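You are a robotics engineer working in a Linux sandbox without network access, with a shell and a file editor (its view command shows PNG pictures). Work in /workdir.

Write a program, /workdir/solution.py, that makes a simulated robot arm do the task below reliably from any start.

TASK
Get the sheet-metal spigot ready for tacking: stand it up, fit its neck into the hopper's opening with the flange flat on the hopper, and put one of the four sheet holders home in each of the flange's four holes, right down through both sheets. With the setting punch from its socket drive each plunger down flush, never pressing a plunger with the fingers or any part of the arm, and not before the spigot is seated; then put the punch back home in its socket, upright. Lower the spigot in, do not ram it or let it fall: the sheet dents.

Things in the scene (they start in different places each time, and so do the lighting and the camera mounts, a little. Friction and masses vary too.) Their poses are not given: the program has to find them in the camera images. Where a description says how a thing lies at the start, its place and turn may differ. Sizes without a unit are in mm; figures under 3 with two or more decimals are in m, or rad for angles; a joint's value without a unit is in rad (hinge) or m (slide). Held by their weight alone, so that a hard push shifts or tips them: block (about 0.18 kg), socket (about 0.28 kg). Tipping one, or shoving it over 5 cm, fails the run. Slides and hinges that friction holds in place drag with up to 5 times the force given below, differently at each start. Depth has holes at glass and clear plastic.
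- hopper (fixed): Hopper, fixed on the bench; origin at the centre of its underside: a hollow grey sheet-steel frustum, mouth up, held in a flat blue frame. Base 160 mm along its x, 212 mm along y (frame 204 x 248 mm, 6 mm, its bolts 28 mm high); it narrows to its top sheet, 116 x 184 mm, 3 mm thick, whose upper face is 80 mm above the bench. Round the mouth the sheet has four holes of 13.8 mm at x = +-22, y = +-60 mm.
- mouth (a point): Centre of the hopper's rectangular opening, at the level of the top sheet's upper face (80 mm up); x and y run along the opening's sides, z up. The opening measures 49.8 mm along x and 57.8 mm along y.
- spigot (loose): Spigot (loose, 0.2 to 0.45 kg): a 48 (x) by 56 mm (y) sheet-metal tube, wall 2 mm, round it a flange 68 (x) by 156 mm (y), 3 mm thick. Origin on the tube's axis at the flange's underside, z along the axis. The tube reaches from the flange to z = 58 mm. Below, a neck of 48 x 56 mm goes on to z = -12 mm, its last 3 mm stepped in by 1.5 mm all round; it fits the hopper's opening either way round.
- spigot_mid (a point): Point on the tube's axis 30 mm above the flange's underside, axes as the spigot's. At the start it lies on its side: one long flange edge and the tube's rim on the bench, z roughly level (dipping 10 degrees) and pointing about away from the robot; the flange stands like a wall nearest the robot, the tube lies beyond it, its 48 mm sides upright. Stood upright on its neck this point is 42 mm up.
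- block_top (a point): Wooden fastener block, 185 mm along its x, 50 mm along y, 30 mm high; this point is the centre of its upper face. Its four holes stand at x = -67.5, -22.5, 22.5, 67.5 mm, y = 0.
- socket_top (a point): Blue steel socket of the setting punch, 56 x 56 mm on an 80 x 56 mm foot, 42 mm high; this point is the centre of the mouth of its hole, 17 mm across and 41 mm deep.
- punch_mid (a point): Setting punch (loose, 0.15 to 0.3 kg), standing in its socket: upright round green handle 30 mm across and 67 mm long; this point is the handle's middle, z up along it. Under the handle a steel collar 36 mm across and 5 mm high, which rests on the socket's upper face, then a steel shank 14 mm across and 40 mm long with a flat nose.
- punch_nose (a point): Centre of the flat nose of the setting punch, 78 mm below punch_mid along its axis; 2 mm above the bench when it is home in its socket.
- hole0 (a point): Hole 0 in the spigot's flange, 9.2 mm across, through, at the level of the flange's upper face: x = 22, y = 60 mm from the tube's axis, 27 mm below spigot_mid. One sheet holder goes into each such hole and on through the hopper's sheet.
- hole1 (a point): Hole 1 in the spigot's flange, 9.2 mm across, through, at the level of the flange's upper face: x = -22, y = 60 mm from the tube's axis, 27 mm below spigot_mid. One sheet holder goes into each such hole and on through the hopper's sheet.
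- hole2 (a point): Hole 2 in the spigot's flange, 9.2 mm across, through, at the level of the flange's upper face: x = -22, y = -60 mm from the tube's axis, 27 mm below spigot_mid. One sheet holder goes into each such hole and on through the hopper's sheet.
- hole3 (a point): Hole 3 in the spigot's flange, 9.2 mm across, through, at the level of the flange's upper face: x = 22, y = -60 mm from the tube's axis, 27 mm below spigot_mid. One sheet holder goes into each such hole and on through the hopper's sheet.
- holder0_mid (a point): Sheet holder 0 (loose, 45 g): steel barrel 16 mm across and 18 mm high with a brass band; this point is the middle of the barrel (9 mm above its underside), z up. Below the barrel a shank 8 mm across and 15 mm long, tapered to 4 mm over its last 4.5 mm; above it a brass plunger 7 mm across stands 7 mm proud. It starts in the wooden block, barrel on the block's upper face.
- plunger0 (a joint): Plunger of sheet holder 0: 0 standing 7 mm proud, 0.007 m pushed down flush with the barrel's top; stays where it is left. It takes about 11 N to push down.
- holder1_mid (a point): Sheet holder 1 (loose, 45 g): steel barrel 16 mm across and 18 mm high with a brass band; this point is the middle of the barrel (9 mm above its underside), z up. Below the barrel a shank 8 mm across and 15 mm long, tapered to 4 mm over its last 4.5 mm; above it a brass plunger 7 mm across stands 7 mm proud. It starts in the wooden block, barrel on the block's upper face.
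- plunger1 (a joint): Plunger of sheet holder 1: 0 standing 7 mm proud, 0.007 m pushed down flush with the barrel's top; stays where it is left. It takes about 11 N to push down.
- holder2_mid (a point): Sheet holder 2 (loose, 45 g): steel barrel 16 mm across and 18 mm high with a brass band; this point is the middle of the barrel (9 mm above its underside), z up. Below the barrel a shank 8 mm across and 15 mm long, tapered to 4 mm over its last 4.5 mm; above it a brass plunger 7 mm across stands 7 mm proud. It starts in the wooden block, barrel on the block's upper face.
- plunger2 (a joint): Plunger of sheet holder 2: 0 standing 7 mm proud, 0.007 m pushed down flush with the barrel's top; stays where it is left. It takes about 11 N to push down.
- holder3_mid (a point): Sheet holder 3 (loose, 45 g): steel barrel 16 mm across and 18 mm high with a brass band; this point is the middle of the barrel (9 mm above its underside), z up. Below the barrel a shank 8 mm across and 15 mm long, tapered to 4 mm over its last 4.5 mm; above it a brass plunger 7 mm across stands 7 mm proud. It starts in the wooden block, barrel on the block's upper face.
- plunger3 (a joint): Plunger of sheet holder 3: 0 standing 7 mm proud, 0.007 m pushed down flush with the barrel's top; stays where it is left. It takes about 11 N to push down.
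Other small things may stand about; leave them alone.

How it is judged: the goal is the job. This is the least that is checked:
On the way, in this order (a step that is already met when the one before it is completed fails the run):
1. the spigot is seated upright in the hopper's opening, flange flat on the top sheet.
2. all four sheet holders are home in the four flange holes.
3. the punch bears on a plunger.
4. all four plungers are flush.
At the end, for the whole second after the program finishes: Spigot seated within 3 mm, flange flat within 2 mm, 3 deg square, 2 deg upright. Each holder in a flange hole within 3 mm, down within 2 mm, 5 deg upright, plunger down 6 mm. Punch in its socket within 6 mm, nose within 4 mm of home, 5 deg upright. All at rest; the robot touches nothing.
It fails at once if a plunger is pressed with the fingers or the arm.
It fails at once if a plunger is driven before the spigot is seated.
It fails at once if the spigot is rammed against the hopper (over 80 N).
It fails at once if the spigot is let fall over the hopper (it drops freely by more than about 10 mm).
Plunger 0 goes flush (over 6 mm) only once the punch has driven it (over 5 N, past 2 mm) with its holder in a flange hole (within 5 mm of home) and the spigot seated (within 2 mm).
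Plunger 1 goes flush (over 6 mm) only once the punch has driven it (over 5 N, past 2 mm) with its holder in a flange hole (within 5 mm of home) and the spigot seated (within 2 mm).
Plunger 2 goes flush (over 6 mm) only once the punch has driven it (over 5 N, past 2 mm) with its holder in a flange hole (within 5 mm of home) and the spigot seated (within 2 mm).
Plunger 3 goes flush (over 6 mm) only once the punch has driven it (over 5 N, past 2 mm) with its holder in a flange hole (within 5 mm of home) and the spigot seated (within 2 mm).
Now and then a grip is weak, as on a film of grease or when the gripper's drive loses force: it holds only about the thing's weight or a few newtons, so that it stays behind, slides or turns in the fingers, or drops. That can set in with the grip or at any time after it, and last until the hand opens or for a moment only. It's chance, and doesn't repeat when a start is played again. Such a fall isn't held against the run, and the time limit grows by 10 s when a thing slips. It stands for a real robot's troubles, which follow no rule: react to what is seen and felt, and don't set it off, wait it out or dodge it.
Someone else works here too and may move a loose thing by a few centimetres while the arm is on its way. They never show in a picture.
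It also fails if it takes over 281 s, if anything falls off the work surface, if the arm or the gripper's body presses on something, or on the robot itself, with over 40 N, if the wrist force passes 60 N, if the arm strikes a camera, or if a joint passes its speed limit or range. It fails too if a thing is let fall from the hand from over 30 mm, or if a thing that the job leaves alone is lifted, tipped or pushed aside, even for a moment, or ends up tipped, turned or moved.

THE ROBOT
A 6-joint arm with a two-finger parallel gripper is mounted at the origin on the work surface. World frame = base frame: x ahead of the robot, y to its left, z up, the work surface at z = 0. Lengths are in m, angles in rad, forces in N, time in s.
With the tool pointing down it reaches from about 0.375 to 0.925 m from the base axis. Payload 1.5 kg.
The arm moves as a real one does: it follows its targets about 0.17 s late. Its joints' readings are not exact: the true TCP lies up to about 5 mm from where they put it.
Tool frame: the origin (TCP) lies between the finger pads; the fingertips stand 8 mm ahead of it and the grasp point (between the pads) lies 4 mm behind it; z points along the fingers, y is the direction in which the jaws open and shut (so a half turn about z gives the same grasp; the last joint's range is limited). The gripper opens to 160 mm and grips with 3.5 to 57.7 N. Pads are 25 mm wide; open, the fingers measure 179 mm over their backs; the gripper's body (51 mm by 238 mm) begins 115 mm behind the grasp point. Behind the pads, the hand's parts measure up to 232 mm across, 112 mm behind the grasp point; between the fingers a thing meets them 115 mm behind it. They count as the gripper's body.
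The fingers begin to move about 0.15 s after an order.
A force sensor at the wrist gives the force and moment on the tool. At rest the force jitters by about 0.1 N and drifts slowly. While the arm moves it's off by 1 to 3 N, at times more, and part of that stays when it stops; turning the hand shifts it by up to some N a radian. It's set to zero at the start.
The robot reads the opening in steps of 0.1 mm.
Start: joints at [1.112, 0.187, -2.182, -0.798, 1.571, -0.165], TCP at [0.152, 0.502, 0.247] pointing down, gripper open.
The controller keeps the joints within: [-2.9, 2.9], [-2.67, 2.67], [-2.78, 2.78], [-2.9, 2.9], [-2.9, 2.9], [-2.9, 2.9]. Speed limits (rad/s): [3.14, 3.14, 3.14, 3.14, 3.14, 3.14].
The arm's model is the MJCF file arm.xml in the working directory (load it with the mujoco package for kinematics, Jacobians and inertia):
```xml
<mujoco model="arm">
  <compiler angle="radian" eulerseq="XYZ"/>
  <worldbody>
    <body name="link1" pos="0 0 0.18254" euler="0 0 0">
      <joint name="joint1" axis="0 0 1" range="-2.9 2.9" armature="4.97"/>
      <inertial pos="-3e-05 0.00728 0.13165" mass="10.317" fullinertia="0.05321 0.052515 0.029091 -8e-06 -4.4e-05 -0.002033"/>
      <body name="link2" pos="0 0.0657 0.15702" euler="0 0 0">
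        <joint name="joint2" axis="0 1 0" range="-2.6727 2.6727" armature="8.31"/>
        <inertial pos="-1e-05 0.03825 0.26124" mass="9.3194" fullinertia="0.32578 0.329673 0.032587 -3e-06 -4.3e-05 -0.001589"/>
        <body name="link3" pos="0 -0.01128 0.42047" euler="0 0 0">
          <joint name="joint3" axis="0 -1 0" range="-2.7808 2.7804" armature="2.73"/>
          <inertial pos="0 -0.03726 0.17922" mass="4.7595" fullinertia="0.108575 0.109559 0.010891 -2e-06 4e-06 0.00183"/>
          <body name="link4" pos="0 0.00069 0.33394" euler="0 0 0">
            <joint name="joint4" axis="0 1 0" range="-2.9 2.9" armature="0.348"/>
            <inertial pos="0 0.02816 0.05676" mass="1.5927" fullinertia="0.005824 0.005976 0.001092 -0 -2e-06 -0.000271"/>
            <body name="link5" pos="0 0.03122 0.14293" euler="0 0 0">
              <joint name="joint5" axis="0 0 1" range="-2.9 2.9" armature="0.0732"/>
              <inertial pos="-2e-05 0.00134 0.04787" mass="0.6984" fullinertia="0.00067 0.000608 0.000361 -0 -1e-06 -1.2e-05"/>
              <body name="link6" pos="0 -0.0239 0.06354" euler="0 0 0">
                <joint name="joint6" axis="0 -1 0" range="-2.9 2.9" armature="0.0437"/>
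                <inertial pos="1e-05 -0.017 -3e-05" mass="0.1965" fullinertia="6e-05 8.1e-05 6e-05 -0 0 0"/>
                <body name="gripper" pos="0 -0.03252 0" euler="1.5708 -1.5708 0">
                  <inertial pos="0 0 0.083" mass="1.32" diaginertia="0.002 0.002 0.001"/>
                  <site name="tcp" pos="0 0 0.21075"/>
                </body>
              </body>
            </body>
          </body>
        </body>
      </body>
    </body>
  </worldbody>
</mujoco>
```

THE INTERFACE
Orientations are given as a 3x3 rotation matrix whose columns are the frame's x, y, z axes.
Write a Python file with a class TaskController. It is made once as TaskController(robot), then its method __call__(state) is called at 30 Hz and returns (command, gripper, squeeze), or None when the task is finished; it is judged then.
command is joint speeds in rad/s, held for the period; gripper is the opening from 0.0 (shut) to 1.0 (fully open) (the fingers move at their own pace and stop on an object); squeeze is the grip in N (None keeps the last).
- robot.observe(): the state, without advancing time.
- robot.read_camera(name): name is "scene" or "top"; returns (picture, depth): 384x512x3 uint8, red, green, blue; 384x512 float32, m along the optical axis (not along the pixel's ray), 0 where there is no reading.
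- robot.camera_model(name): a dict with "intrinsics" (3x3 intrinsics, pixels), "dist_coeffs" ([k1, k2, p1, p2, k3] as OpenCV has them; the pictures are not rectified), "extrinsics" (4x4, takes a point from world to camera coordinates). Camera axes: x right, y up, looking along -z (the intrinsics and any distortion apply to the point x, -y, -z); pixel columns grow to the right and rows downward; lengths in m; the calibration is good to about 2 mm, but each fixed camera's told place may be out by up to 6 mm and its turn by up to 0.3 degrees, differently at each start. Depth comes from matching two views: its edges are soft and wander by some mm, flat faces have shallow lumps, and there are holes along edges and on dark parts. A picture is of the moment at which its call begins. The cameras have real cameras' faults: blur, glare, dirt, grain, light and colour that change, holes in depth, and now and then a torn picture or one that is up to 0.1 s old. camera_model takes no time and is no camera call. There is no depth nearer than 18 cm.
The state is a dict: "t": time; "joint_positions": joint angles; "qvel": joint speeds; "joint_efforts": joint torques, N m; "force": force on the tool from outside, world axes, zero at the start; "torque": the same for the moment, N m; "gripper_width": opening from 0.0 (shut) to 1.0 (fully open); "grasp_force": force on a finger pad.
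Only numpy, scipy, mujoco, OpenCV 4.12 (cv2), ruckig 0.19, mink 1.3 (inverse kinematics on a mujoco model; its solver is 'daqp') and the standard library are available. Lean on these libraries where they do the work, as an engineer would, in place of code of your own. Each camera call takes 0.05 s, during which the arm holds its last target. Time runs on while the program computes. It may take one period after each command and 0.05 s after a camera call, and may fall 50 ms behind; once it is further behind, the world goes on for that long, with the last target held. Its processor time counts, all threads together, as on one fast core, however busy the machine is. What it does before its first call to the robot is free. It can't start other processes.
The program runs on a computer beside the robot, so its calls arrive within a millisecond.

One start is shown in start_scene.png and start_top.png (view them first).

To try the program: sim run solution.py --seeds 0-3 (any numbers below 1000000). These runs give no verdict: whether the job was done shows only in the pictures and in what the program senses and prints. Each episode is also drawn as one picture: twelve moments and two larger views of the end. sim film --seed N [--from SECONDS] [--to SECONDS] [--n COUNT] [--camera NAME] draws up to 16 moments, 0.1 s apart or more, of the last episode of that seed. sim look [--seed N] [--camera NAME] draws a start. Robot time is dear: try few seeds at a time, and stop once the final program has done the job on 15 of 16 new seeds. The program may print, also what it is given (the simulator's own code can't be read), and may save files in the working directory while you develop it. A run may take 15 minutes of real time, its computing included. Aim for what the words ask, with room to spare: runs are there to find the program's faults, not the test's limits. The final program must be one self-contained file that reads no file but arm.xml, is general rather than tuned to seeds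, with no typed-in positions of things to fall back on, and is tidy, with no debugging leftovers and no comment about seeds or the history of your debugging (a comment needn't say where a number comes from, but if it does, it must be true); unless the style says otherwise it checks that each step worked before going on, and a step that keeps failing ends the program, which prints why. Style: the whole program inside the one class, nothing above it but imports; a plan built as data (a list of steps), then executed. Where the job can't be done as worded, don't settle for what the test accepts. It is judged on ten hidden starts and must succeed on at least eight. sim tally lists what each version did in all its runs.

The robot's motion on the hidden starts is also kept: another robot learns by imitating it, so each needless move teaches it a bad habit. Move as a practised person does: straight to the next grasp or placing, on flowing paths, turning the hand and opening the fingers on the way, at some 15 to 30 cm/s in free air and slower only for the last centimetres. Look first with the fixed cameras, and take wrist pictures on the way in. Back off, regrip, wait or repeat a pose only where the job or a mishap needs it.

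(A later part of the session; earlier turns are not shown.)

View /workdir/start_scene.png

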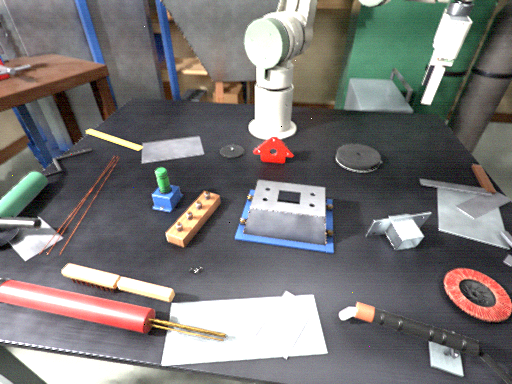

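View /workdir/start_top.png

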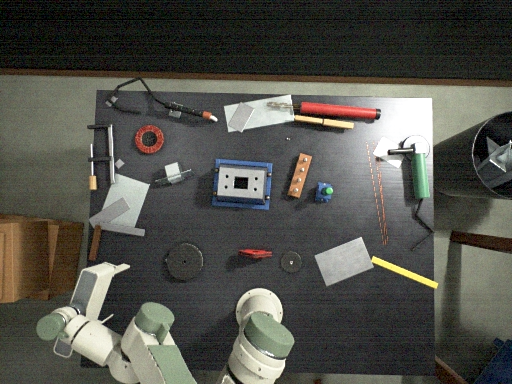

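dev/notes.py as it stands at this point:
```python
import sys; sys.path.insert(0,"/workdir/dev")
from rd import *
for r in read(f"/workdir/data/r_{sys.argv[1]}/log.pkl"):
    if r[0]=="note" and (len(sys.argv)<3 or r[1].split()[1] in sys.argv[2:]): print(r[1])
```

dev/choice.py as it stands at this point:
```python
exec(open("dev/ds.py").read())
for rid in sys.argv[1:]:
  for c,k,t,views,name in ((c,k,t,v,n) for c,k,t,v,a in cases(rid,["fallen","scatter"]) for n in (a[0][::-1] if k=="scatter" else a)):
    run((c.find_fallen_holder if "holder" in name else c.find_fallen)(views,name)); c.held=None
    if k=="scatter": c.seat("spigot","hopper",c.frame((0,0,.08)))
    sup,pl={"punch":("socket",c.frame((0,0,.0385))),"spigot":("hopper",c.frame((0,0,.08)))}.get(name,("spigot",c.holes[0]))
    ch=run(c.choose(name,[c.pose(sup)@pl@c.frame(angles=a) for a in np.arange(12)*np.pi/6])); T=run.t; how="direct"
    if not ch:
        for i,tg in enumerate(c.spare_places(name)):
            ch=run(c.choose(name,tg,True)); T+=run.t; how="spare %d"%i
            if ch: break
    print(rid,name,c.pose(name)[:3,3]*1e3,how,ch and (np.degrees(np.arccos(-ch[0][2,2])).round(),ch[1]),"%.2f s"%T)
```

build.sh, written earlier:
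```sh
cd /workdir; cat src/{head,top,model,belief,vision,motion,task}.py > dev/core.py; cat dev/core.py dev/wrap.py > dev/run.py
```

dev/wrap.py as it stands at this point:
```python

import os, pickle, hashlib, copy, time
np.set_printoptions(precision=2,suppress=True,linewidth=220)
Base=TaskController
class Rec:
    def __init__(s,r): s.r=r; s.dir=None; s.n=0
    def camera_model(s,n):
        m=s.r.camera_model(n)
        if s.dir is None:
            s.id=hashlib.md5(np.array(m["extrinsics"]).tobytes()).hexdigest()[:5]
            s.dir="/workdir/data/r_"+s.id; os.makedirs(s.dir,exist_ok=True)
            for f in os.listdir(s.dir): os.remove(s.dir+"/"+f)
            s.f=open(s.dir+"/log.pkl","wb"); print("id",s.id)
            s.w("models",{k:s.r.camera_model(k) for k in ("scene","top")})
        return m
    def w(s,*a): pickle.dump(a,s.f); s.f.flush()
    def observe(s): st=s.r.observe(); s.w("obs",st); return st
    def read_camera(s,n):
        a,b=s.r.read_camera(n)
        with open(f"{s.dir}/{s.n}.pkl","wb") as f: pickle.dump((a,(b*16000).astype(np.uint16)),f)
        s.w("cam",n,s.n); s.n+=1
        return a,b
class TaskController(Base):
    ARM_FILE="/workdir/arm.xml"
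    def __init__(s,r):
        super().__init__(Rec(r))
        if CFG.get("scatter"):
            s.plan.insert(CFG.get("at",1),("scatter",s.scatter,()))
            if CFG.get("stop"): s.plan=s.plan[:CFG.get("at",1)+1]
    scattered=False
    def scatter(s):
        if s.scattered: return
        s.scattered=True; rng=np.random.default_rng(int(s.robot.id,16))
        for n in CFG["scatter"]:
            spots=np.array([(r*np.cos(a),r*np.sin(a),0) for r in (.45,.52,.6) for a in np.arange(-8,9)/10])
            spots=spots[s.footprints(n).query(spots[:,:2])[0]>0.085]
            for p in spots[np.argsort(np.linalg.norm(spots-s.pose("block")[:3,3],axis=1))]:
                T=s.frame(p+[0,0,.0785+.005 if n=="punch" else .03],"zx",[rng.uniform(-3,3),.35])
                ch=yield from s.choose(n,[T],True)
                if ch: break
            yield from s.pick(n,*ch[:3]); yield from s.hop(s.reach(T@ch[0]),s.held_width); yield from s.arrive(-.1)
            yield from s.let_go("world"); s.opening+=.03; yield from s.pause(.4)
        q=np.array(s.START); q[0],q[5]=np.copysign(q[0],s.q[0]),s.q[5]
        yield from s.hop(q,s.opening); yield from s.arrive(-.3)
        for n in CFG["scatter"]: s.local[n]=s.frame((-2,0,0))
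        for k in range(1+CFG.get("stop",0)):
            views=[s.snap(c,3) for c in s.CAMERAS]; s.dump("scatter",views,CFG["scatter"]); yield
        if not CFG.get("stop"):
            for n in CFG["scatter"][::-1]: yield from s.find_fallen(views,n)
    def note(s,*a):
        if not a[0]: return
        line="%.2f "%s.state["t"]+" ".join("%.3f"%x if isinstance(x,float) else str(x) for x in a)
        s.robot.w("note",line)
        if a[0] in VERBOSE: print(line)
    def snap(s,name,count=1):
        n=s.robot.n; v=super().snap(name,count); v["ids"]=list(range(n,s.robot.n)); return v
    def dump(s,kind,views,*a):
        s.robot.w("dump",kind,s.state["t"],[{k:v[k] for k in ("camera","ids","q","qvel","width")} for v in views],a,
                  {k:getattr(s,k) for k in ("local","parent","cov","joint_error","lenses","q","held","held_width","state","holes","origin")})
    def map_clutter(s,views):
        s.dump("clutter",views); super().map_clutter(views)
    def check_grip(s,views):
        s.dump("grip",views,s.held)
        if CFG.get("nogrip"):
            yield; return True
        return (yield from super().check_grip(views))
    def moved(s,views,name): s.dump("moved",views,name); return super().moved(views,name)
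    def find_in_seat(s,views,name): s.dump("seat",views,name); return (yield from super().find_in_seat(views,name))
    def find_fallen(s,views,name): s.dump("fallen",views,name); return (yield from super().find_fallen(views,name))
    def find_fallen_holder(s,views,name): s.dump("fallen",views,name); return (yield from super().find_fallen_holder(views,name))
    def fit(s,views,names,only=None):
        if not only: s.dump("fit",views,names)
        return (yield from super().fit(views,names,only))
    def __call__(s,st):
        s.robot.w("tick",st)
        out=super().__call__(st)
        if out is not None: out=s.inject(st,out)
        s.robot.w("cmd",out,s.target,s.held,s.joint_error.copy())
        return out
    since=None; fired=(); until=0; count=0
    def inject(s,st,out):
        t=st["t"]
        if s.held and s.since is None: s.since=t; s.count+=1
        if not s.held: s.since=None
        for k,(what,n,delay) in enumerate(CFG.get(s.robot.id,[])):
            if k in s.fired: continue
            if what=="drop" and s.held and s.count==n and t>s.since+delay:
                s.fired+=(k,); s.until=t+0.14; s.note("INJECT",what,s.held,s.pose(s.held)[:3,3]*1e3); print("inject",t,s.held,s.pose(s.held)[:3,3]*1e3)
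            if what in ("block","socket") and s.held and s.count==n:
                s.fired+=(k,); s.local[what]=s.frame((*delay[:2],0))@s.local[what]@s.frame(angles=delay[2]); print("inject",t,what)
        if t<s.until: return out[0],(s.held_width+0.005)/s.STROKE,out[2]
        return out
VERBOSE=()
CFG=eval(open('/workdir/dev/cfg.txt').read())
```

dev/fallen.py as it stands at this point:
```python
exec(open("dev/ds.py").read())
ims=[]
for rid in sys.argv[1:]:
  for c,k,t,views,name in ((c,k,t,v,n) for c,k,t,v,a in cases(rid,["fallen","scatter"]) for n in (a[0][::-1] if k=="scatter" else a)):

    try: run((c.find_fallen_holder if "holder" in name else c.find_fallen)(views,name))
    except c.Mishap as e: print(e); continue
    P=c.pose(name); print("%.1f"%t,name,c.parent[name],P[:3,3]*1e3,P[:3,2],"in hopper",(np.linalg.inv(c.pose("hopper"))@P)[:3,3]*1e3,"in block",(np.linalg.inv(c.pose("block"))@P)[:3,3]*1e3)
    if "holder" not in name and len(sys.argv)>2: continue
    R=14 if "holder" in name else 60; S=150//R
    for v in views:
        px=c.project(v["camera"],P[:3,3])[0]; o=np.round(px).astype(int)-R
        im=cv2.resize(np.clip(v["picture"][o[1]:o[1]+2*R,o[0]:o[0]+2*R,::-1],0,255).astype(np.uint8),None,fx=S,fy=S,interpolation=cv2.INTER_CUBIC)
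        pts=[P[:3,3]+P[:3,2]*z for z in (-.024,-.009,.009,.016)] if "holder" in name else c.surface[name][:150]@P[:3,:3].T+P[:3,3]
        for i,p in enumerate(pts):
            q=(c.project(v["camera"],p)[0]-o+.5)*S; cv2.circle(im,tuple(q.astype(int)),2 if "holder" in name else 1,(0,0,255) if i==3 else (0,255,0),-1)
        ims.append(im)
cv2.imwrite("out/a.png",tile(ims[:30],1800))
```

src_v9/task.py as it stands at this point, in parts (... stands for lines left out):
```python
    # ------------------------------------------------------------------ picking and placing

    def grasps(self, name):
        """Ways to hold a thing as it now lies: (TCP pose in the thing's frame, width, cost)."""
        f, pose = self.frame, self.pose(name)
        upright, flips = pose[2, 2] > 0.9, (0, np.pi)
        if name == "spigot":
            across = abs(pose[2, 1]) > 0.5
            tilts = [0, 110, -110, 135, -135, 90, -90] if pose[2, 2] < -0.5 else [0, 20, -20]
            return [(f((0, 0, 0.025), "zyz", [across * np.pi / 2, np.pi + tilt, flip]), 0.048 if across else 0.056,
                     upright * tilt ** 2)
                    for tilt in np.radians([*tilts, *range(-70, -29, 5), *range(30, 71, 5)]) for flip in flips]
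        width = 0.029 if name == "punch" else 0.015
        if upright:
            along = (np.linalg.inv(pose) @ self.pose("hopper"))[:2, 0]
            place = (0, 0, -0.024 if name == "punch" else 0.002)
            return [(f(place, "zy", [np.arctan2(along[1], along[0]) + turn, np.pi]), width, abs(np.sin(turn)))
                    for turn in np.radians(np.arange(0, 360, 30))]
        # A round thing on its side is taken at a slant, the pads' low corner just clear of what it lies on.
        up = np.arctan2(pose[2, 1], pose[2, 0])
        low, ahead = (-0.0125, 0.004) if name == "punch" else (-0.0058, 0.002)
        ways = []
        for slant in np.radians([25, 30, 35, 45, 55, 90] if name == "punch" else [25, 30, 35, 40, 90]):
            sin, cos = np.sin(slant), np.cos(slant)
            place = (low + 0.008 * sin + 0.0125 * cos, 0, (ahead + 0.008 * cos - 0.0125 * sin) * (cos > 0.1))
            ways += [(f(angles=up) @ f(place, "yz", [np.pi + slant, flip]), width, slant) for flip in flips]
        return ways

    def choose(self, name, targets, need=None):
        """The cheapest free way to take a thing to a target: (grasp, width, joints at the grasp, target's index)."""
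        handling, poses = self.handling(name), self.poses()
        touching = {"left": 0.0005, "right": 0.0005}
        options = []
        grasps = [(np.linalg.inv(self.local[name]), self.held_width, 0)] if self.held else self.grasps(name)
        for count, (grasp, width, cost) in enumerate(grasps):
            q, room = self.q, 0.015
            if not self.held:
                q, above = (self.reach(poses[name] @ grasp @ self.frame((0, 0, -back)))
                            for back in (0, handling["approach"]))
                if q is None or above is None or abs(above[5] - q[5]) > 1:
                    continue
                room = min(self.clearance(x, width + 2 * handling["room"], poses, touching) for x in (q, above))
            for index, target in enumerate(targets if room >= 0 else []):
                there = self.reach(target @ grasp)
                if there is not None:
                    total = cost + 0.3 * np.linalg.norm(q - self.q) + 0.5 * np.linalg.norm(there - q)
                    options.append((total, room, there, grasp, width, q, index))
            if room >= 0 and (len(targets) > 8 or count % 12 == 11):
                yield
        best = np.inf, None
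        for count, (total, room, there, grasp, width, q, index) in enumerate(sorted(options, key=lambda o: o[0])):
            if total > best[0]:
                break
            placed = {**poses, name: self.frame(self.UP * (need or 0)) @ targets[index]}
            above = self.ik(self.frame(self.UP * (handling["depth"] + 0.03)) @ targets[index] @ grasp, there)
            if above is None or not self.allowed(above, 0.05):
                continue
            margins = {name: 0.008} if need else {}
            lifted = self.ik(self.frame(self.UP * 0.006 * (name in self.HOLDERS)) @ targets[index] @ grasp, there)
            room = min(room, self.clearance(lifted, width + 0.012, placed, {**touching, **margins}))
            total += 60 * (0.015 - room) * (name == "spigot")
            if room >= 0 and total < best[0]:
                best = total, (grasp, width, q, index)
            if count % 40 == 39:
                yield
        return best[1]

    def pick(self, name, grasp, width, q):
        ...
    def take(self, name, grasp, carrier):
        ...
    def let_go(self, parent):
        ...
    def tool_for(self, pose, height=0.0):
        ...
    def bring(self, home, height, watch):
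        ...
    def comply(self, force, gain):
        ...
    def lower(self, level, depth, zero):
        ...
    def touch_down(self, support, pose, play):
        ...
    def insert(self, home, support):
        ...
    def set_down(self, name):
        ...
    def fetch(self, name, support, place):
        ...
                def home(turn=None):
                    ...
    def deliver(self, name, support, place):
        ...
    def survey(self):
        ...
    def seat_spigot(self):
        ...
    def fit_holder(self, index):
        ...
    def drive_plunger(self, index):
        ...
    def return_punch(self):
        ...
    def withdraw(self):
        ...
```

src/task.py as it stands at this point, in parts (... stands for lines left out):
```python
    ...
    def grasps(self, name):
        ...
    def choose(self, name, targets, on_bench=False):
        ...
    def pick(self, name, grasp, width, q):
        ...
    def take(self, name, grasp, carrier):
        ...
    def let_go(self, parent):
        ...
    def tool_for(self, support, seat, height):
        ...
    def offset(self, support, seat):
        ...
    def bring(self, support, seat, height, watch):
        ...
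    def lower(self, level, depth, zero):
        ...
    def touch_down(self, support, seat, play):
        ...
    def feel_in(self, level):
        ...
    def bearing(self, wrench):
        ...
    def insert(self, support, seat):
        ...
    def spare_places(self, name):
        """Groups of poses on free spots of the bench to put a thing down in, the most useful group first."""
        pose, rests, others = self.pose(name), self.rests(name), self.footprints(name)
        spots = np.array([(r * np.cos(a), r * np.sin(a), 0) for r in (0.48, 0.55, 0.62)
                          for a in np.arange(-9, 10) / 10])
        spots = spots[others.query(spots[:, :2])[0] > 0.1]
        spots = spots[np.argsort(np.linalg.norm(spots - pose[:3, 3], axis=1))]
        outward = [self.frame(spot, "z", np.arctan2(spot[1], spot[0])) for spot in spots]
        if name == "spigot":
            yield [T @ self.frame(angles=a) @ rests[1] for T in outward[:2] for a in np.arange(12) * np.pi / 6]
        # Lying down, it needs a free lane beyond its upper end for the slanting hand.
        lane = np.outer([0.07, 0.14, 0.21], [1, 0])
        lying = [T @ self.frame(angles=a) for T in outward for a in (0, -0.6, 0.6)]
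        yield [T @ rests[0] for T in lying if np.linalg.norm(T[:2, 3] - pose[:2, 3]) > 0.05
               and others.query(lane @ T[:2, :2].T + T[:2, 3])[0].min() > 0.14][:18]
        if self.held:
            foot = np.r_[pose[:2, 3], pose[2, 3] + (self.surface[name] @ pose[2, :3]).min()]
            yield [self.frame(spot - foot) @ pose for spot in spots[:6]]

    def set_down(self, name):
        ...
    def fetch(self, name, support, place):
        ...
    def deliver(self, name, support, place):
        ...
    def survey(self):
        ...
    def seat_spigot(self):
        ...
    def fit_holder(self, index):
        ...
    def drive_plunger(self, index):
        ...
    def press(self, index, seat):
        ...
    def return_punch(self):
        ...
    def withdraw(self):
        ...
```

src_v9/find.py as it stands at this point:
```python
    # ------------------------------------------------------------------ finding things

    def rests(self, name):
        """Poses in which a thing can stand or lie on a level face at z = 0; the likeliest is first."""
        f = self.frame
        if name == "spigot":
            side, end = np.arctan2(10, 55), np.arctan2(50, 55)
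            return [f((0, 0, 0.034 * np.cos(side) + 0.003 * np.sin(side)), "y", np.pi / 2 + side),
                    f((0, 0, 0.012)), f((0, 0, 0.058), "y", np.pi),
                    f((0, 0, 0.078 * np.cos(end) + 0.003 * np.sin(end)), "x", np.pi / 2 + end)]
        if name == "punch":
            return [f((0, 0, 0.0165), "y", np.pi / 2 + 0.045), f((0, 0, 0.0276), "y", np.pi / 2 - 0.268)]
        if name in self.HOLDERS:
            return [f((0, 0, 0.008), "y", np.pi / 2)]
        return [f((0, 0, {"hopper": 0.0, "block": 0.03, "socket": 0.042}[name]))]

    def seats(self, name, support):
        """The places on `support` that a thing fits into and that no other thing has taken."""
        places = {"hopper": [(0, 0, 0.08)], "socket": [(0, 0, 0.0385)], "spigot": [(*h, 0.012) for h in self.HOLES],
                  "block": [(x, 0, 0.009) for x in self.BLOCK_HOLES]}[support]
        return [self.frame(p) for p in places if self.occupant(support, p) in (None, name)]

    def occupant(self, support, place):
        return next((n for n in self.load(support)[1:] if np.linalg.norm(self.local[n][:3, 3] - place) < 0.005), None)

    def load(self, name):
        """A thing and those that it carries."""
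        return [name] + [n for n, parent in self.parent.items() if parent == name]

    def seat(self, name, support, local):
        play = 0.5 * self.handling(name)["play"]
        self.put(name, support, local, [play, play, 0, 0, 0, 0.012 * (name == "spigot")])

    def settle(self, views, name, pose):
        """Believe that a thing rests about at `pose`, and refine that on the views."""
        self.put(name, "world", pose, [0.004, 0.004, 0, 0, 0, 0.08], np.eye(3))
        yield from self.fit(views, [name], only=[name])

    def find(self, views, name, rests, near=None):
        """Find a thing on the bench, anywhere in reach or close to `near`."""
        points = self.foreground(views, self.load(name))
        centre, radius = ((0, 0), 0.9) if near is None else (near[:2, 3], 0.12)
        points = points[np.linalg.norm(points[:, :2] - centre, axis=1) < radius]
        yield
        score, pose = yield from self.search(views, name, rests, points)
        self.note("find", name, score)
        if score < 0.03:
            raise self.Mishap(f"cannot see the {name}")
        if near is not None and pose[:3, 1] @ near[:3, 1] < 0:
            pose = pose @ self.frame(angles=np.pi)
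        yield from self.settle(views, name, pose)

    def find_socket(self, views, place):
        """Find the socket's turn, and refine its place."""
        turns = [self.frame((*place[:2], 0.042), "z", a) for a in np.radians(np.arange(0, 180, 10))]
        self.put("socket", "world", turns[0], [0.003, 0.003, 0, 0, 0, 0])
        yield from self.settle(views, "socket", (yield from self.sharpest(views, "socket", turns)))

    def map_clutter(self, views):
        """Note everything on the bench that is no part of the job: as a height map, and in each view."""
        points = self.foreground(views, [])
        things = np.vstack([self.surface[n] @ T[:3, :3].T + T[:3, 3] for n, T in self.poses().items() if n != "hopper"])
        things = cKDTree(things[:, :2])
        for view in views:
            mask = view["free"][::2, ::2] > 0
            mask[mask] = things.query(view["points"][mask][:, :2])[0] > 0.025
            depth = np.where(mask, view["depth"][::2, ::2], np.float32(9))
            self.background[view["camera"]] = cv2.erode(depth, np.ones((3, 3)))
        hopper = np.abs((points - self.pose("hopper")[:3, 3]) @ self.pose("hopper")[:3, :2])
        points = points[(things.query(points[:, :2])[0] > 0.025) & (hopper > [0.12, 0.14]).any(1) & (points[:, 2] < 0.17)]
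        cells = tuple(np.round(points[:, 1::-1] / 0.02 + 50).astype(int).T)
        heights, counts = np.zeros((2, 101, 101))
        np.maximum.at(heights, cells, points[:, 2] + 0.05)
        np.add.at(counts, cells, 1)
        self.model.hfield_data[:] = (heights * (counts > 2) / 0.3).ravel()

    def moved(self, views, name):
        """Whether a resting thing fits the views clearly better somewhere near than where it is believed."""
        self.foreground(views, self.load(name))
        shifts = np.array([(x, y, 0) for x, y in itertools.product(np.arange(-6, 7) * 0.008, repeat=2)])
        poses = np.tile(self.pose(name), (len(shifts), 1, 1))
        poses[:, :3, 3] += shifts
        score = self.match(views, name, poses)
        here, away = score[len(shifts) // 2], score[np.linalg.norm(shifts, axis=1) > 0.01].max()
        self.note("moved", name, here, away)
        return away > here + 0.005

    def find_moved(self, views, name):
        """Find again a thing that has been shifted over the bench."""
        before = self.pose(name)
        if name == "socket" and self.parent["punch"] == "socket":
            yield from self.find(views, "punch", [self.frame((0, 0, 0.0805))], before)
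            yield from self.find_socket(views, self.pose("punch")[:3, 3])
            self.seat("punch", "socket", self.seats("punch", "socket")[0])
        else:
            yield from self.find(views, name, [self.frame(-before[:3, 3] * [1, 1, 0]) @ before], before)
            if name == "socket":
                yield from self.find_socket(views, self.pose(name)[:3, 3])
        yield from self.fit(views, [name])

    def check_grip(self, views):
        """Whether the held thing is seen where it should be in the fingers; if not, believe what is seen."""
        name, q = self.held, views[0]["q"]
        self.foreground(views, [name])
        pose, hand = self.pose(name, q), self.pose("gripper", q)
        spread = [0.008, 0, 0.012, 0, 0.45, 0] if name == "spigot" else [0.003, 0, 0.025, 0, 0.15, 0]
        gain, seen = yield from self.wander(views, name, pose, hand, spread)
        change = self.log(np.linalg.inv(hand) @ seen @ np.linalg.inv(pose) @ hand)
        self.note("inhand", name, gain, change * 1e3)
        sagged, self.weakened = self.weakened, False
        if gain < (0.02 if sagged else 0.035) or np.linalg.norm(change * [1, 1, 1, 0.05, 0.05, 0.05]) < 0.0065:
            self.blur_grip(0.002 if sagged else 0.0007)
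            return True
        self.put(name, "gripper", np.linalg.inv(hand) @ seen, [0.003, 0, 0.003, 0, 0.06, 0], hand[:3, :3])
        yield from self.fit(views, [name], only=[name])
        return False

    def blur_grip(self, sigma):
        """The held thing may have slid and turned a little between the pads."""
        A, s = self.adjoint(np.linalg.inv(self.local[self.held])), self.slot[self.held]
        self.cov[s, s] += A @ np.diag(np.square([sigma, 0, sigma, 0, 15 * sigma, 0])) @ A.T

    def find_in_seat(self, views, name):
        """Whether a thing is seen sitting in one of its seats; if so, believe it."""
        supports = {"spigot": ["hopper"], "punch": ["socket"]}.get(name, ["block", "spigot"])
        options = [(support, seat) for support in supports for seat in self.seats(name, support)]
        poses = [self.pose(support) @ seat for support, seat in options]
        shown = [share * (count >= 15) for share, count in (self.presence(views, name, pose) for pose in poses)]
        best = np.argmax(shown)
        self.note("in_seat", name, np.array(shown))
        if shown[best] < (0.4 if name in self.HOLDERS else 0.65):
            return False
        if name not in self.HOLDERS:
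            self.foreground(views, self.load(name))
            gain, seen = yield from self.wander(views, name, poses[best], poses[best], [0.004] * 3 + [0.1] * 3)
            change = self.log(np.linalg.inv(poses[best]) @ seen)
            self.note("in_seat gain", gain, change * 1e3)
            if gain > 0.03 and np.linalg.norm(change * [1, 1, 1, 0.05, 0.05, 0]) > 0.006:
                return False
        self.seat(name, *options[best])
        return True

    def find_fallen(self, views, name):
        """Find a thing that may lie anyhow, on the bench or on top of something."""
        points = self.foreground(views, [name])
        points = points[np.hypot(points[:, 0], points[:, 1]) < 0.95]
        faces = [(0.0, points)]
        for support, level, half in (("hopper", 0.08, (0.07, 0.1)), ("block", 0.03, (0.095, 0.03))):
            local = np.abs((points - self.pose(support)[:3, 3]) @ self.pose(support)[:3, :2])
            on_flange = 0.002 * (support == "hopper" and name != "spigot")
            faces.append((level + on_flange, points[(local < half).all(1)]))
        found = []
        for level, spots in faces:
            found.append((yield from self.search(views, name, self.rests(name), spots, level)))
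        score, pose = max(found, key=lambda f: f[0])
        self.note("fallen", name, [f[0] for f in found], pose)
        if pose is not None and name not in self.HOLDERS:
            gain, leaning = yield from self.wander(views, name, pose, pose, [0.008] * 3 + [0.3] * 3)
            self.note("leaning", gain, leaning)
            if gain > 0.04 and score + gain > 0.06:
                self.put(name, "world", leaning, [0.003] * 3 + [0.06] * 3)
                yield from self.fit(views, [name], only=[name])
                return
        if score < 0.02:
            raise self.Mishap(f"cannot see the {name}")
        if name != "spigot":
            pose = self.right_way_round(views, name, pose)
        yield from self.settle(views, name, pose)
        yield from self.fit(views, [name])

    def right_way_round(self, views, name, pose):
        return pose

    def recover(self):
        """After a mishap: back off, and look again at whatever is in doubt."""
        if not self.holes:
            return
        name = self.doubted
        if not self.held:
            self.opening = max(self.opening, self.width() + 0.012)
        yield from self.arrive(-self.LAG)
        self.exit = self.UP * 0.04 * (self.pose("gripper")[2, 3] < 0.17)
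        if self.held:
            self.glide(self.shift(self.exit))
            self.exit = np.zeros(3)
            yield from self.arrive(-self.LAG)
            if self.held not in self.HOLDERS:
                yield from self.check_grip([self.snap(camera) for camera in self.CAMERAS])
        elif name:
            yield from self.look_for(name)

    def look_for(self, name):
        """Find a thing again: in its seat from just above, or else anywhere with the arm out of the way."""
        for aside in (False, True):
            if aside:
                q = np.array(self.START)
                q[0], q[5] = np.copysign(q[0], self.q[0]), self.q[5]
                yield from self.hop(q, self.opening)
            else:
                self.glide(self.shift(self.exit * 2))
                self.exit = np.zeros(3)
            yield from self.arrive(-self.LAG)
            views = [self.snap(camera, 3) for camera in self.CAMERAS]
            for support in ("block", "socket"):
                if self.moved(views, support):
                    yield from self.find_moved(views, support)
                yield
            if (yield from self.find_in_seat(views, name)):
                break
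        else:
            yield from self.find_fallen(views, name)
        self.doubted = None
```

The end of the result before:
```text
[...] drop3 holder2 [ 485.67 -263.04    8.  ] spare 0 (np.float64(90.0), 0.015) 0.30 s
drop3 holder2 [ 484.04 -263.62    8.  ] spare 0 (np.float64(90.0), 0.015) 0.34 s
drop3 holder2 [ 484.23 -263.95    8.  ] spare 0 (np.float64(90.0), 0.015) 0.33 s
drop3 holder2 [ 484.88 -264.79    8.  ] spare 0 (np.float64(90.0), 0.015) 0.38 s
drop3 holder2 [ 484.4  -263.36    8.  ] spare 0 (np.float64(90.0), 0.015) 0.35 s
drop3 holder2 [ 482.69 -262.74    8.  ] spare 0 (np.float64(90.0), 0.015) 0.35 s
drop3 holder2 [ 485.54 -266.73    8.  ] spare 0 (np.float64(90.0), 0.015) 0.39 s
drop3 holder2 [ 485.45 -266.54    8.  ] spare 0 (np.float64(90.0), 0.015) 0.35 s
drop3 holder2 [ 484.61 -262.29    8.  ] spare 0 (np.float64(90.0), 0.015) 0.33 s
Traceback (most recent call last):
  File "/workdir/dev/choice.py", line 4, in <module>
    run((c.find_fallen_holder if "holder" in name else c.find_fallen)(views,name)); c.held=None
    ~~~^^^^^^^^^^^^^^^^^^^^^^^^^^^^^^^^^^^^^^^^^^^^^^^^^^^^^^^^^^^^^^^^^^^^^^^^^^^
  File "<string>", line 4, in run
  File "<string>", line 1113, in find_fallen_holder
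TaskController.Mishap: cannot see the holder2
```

```bash
cd /workdir && sed -i 's/and s.held and s.count==n and/and s.held and s.held.startswith(n) and/; s/and s.held and s.count==n:/and s.held and s.held.startswith(n):/' dev/wrap.py && bash dev/build.sh; echo '{"c8465":[("drop","spigot",0.8),("block","holder",(0.02,-0.02,0.1)),("socket","punch",(0.02,0.02,0.2))],"3f921":[("drop","spigot",1.3),("socket","holder",(-0.02,0.02,0.2))],"3a5b0":[("drop","punch",1.3)]}' > dev/cfg.txt; sim run dev/run.py --seeds 4,6,12
```

```text
seed 4: ran (96.72 s, 2.18 s of it while the program computed)
  peaks (forces smoothed over 0.04 s; joint_speed as a share of its limit): {'wrist_N': 19.01, 'joint_speed': 0.73}
  printed:
    id 3a5b0
    inject 52.7667 punch [ 640.9  -147.43  238.21]
    53.2 s, drive plunger 0: the punch slipped out of the fingers
    Done in 95.4 s.
seed 6: ran (25.32 s, 1.39 s of it while the program computed)
  peaks (forces smoothed over 0.04 s; joint_speed as a share of its limit): {'wrist_N': 3.98, 'joint_speed': 0.5}
  printed:
    id 3f921
    inject 6.1 spigot [456.59 243.28 134.82]
    6.5 s, seat the spigot: the spigot slipped out of the fingers
    12.2 s, seat the spigot: cannot get a hold of the spigot
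    15.1 s, seat the spigot: cannot get a hold of the spigot
    18.0 s, seat the spigot: cannot get a hold of the spigot
    20.9 s, seat the spigot: cannot get a hold of the spigot
    23.8 s, seat the spigot: cannot get a hold of the spigot
    Stopping: could not seat the spigot in 6 tries.
seed 12: ran (83.01 s, 1.77 s of it while the program computed)
  peaks (forces smoothed over 0.04 s; joint_speed as a share of its limit): {'wrist_N': 19.61, 'joint_speed': 0.6}
  printed:
    id c8465
    inject 6.2417 spigot [540.39 330.88  77.95]
    6.6 s, seat the spigot: the spigot slipped out of the fingers
    inject 25.375 block
    32.1 s: the block has been moved
    inject 58.0833 socket
    65.0 s, drive plunger 1: the socket has been moved
    Done in 81.7 s.
seed 4 drawn, picture: /workdir/pics/film_35_4.png
seed 6 drawn, picture: /workdir/pics/film_35_6.png
seed 12 drawn, picture: /workdir/pics/film_35_12.png
3 run
```

```bash
cd /workdir && cp -r data/r_3f921 data/r_drop4; cp -r data/r_3a5b0 data/r_drop5; cp -r data/r_c8465 data/r_drop6; for i in drop4 drop5 drop6; do echo; python dev/notes.py $i INJECT in_seat fallen set_down lower step side press| grep -v "lower holder"| cut -c1-200| head -24; done; sed -i 's/^    if "holder" not in name and len.*$//; s/else 60; S=150/else 45; S=200/' dev/fallen.py; python dev/fallen.py drop4 drop5 drop6
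```

View /workdir/out/a.png

View /workdir/pics/film_35_4.png

```text

6.10 INJECT drop spigot [456.59 243.28 134.82]
8.27 in_seat spigot [-0.1  -0.02]
11.78 in_seat spigot [-0.13 -0.01]
12.08 fallen spigot [-1.0, np.float32(0.12868693)] [-1.0, np.float32(0.13778971)]
13.72 in_seat spigot [-0.13 -0.01]
14.68 in_seat spigot [-0.12 -0.  ]
14.98 fallen spigot [-1.0, np.float32(0.12650645)] [-1.0, np.float32(0.1345242)]
16.60 in_seat spigot [-0.13 -0.02]
17.57 in_seat spigot [-0.12 -0.02]
17.87 fallen spigot [-1.0, np.float32(0.11923571)] [-1.0, np.float32(0.12708381)]
19.50 in_seat spigot [-0.13 -0.01]
20.47 in_seat spigot [-0.12 -0.01]
20.77 fallen spigot [-1.0, np.float32(0.13446128)] [-1.0, np.float32(0.13846509)]
22.40 in_seat spigot [-0.13 -0.01]
23.37 in_seat spigot [-0.12 -0.  ]
23.67 fallen spigot [-1.0, np.float32(0.1438432)] [-1.0, np.float32(0.14979802)]

10.57 lower spigot 0.070 [-0.76  0.11  3.21]
52.77 INJECT drop punch [ 640.9  -147.43  238.21]
54.43 in_seat punch [-0.06]
58.63 in_seat punch [-0.07]
58.97 fallen punch [-1.0, np.float32(0.18616772), np.float32(-0.10354804)] [-1.0, np.float32(0.24321915), np.float32(0.009646319)]
68.12 lower punch -0.876 [-1.27  1.02  3.74]
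78.49 press 10.228 11.847 19.252 [ 1.61 -0.25 -3.84]
81.99 press 7.271 12.130 19.568 [ 1.66 -0.16 -0.51]
86.08 press 7.341 12.320 19.904 [ 1.78 -0.5   0.1 ]
89.45 press 7.360 12.154 19.422 [ 1.63 -0.45 -0.02]
94.15 lower punch 0.981 [-0.63  0.01  2.55]

6.24 INJECT drop spigot [540.39 330.88  77.95]
7.91 in_seat spigot [-0.13  0.13]
11.40 in_seat spigot [-0.12  0.14]
11.70 fallen spigot [-1.0, np.float32(0.15862699)] [-1.0, np.float32(0.15862699)]
21.35 lower spigot -0.863 [-0.35 -0.04  2.51]
63.34 press 7.196 12.247 19.633 [ 1.63 -0.22 -0.49]
68.81 press 7.162 12.128 19.644 [ 1.69 -0.22 -0.15]
72.67 press 7.156 12.172 19.791 [ 1.74 -0.52  0.01]
75.91 press 7.124 12.199 19.225 [ 1.67 -0.37  0.09]
80.44 lower punch 0.576 [-0.64  0.53  3.69]
11.8 spigot world [457.47 178.21  33.99] [-0.96 -0.2  -0.18] in hopper [ 214.53 -218.31   33.99] in block [  22.9  -556.21    3.99]
14.7 spigot world [457.56 178.3   33.99] [-0.96 -0.2  -0.18] in hopper [ 214.41 -218.38   33.99] in block [  22.77 -556.27    3.99]
17.6 spigot world [457.69 178.39  33.99] [-0.96 -0.2  -0.18] in hopper [ 214.26 -218.48   33.99] in block [  22.61 -556.36    3.99]
20.5 spigot world [457.38 178.42  33.99] [-0.96 -0.2  -0.18] in hopper [ 214.55 -218.47   33.99] in block [  22.91 -556.34    3.99]
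23.4 spigot world [457.49 178.32  33.99] [-0.96 -0.2  -0.18] in hopper [ 214.41 -218.38   33.99] in block [  22.76 -556.24    3.99]
58.6 punch world [ 705.62 -170.31   14.83] [ 0.24 -0.97 -0.09] in hopper [  73.42 -250.56   14.83] in block [-131.53 -197.24  -15.17]
11.4 spigot world [548.23 257.28  33.99] [ 0.87 -0.46 -0.18] in hopper [-110.03  213.67   33.99] in block [ 87.94 421.02   3.99]
```

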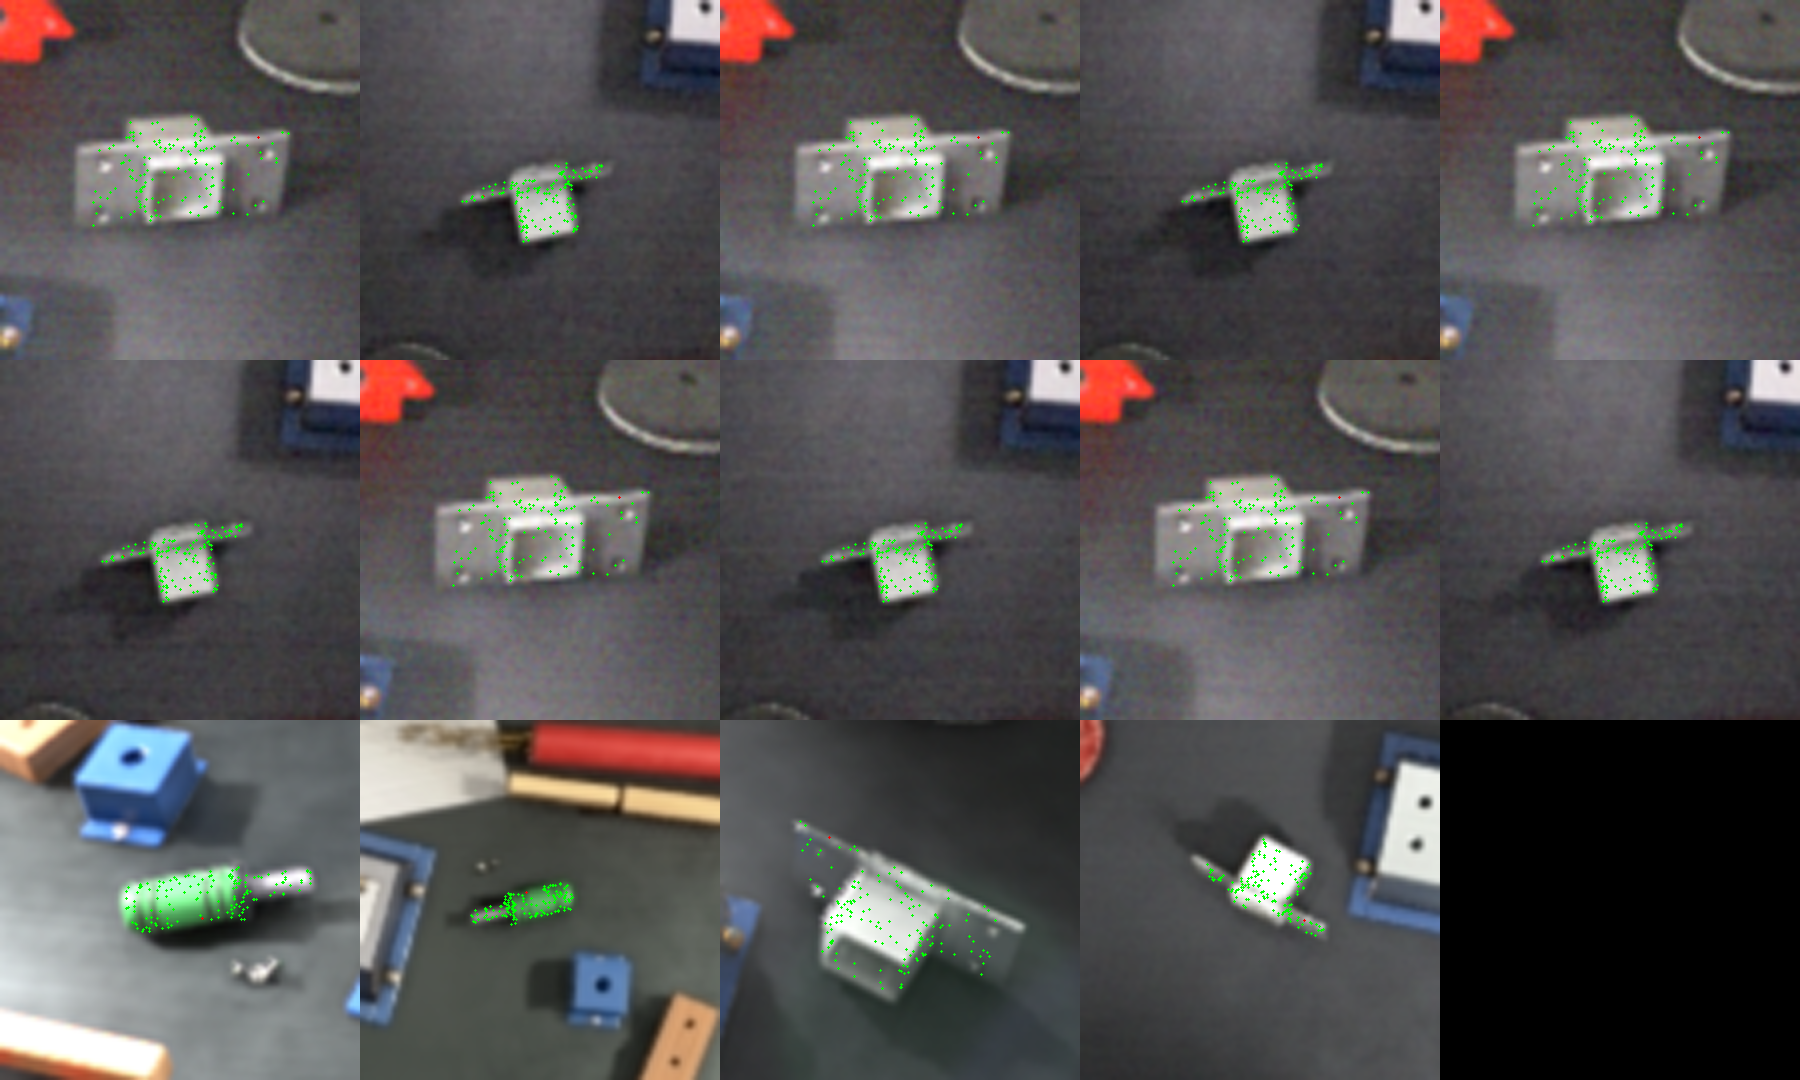

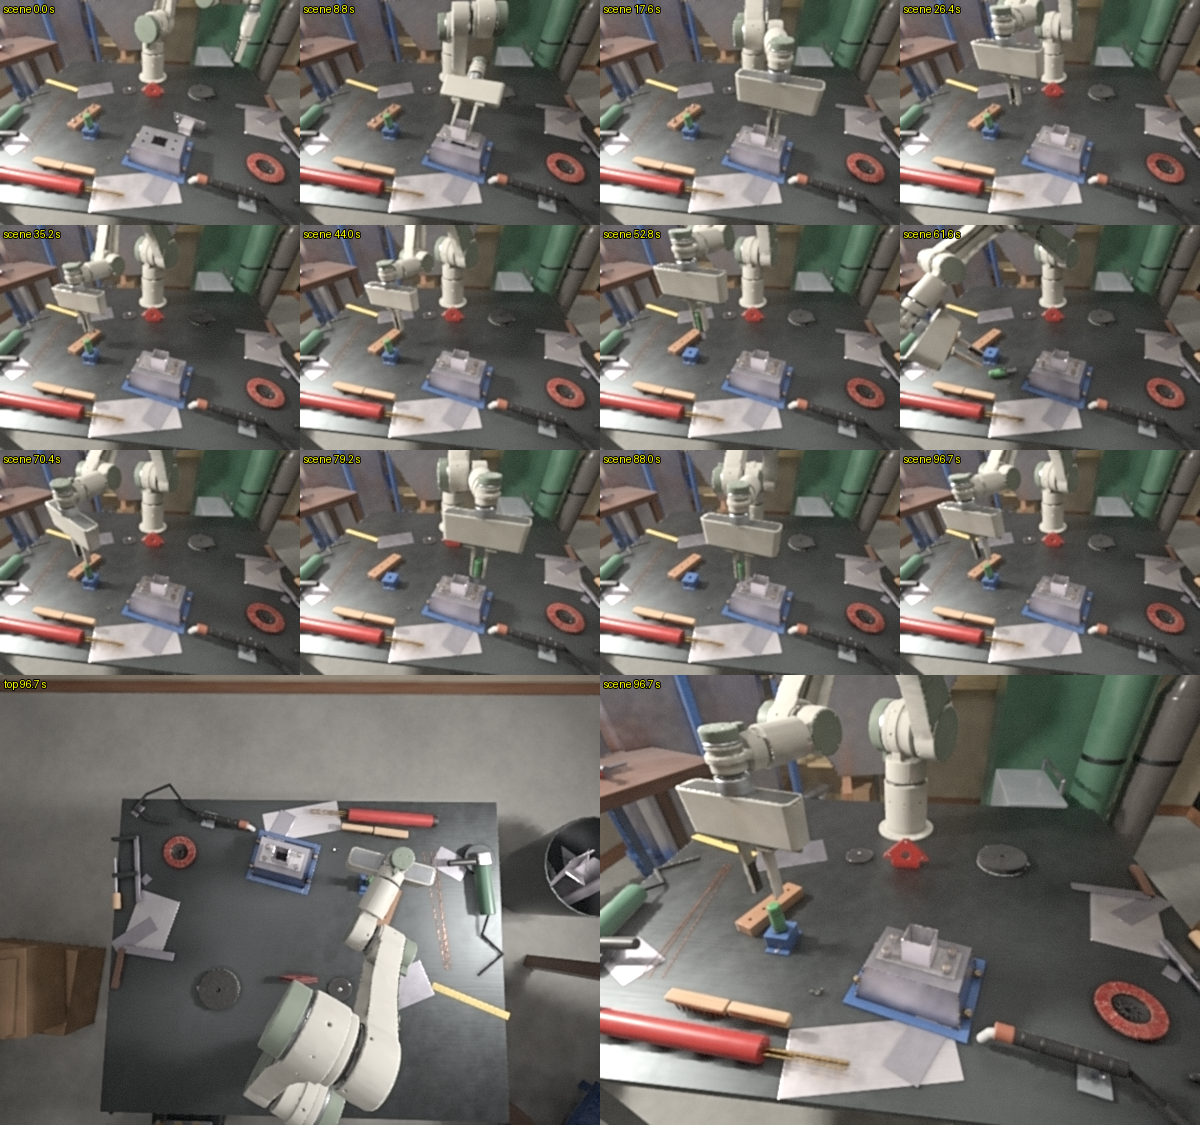

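```bash
cd /workdir && python - <<'E'
exec(open("dev/ed.py").read())
between("task","    def grasps(","    def choose(",'''    def grasps(self, name, makeshift):
        """Ways to hold a thing as it now lies: (TCP pose in the thing's frame, width, cost).

        The makeshift ones only serve to lay it down elsewhere.
        """
        f, pose = self.frame, self.pose(name)
        upright, flips = pose[2, 2] > 0.9, (0, np.pi)
        if name == "spigot":
            across = abs(pose[2, 1]) > 0.5
            tilts = [0, 20, *range(30, 71, 5), *[80, 90, 100, 110] * makeshift]
            return [(f((0, 0, 0.025), "zyz", [across * np.pi / 2, np.pi + tilt, flip]), 0.048 if across else 0.056,
                     upright * tilt ** 2 + (abs(tilt) > 1.3))
                    for tilt in np.radians(np.union1d(tilts, np.negative(tilts))) for flip in flips]
        width = 0.029 if name == "punch" else 0.015
        if upright:
            # The punch is held low, so that its collar bears on the fingertips if it slides.
            along = (np.linalg.inv(pose) @ self.pose("hopper"))[:2, 0]
            place = (0, 0, -0.024 if name == "punch" else 0.002)
            return [(f(place, "zy", [np.arctan2(along[1], along[0]) + turn, np.pi]), width, abs(np.sin(turn)))
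                    for turn in np.radians(np.arange(0, 360, 30))]
        # A round thing on its side is taken at a slant, the pads' low corner just clear of what it lies on.
        up = f(angles=np.arctan2(pose[2, 1], pose[2, 0]))
        low, ahead = (-0.0125, 0.004) if name == "punch" else (-0.0058, 0.002)
        ways = []
        for slant in np.radians([25, 30, 35, 40, *[45, 55] * (name == "punch"), *[90] * makeshift]):
            sin, cos = np.sin(slant), np.cos(slant)
            place = (low + 0.008 * sin + 0.0125 * cos, 0, (ahead + 0.008 * cos - 0.0125 * sin) * (cos > 0.1))
            ways += [(up @ f(place, "yz", [np.pi + slant, flip]), width, slant) for flip in flips]
        if makeshift and name in self.HOLDERS:  # against a wall: pinch the barrel's ends, above plunger and shank
            ways += [(up @ f((0.013, aside, 0), "yz", [-np.pi / 2, np.pi / 2 + flip]), 0.018, 5 + abs(aside))
                     for aside in (0, 0.009, -0.009) for flip in flips]
        return ways

''')
sub("task","""        grasps = [(np.linalg.inv(self.local[name]), self.held_width, 0)] if self.held else self.grasps(name)
""","""        grasps = [(np.linalg.inv(self.local[name]), self.held_width, 0)] if self.held else self.grasps(name, on_bench)
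""")
E
bash dev/build.sh; python dev/choice.py drop4 | head -2; cat > dev/sweep.py <<'E'
exec(open("dev/ds.py").read())
rng=np.random.default_rng(1)
for rid in sys.argv[1:]:
  for c,k,t,views,a in cases(rid,["clutter"]): pass
  c.held=None; name="spigot"
  for ri,rest in enumerate(c.rests(name)):
    res=[]
    while len(res)<12:
        P=c.frame((rng.uniform(.4,.7),rng.uniform(0,.4),0),"z",rng.uniform(-3.14,3.14))@rest
        if c.footprints(name).query(P[:2,3])[0]<.11: continue
        c.put(name,"world",P,[.001]*6); path=""
        for hopn in range(4):
            ch=run(c.choose(name,[c.pose("hopper")@c.frame((0,0,.08),"z",a) for a in (0,np.pi)]))
            if ch: path+="D%d"%round(np.degrees(np.arccos(np.clip(-ch[0][2,2],-1,1)))); break
            for i,tg in enumerate(c.spare_places(name)):
                ch=run(c.choose(name,tg,True))
                if ch: break
            if not ch: path+="X(%d,%d,%d)"%(*P[:2,3]*100,np.degrees(np.arctan2(P[1,2],P[0,2]))); break
            path+="UL"[i]; c.put(name,"world",tg[ch[3]],[.001]*6)
        res.append(path)
    print(rid,ri,*res)
E
python dev/sweep.py 3f921 2705b
```

```text
drop4 spigot [457.47 178.21  33.99] spare 1 (np.float64(100.0), 0.056) 0.56 s
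drop4 spigot [457.56 178.3   33.99] spare 1 (np.float64(100.0), 0.056) 0.55 s
3f921 0 UD0 UD0 D40 D35 D40 UD0 LUD0 UD0 D40 D40 D40 D40
3f921 1 D0 D0 D0 D0 D0 D0 D0 D0 D0 D20 D0 D0
3f921 2 X(66,25,111) X(50,21,-109) X(42,10,94) X(52,26,-15) X(57,33,81) X(50,17,-47) X(43,8,-77) X(49,12,27) X(69,30,104) X(62,23,150) X(60,20,-152) X(55,31,-73)
3f921 3 X(63,21,143) X(68,16,-163) X(45,15,173) D70 D70 X(46,39,2) X(50,25,-132) D60 X(54,38,-167) X(62,17,165) UD0 D65
2705b 0 UD0 UD0 UD0 D35 UD0 D70 LUD0 D70 D70 D70 D70 LUD0
2705b 1 D0 D0 D0 D20 D0 D0 D20 D0 D0 D0 D20 D0
2705b 2 X(64,31,149) X(60,27,-120) X(59,37,-54) X(48,22,20) X(54,16,27) X(68,18,121) LUD0 X(58,10,-36) X(68,25,30) X(44,39,-178) X(48,23,109) X(64,7,45)
2705b 3 D70 X(46,31,-169) X(67,20,-160) X(45,19,-134) D70 X(64,2,27) X(64,36,-30) X(44,17,-111) X(58,15,-26) UD20 X(60,33,-141) X(68,32,82)
```

```bash
cd /workdir && python - <<'E'
exec(open("dev/ed.py").read())
between("task","            across = abs(pose[2, 1]) > 0.5","        width = 0.029",'''            across = abs(pose[2, 1]) > 0.5
            holds = [(tilt, 0.025) for tilt in (0, 20, *range(30, 71, 5), *[80, 90, 100] * makeshift)]
            if makeshift and pose[2, 2] < -0.9:  # upside down, only the neck can be reached
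                holds = [(140, -0.0165), (150, -0.0155)]
            return [(f((0, 0, z), "zyz", [across * np.pi / 2, np.pi + tilt, flip]), 0.048 if across else 0.056,
                     upright * tilt ** 2 + (abs(tilt) > 1.3))
                    for angle, z in holds for tilt in np.unique(np.radians([angle, -angle])) for flip in flips]
''')
sub("task","""        yield [T @ rests[0] for T in lying if""","""        rest = rests[3] if name == "spigot" and abs(pose[2, 1]) > 0.5 else rests[0]
        yield [T @ rest for T in lying if""")
sub("find","""            return [f((0, 0, 0.034 * np.cos(side)""","""            return [f((0, 0, 0.034 * np.cos(side)""")
sub("find",'''0.003 * np.sin(end)), "x", np.pi / 2 + end)]''','''0.003 * np.sin(end)), "zx", [np.pi / 2, np.pi / 2 + end])]''')
E
bash dev/build.sh; python dev/sweep.py 3f921 2705b
```

```text
3f921 0 UD0 UD0 D40 D35 D40 UD0 LUD0 UD0 D40 D40 D40 D40
3f921 1 D0 D0 D0 D0 D0 D0 D0 D0 D0 D20 D0 D0
3f921 2 LUD0 X(50,21,-109) X(42,10,94) LUD0 LUD0 X(50,17,-47) X(43,8,-77) X(49,12,27) LUD0 LUD0 X(60,20,-152) LUD0
3f921 3 LLLL LD70 D45 LLLL LD70 D70 D70 X(51,20,-173) D60 LLLL LLLL X(50,30,-170)
2705b 0 UD0 UD0 UD0 D35 UD0 D70 LUD0 D70 D70 D70 D70 LUD0
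2705b 1 D0 D0 D0 D20 D0 D0 D20 D0 D0 D0 D20 D0
2705b 2 LD70 LD70 LD70 LD70 LD70 LD70 LD65 LD70 LD70 LX(44,39,-178) LD70 LD70
2705b 3 LLLL D60 D70 D70 LD70 D70 LLLL D70 D70 D70 UD0 LD70
```

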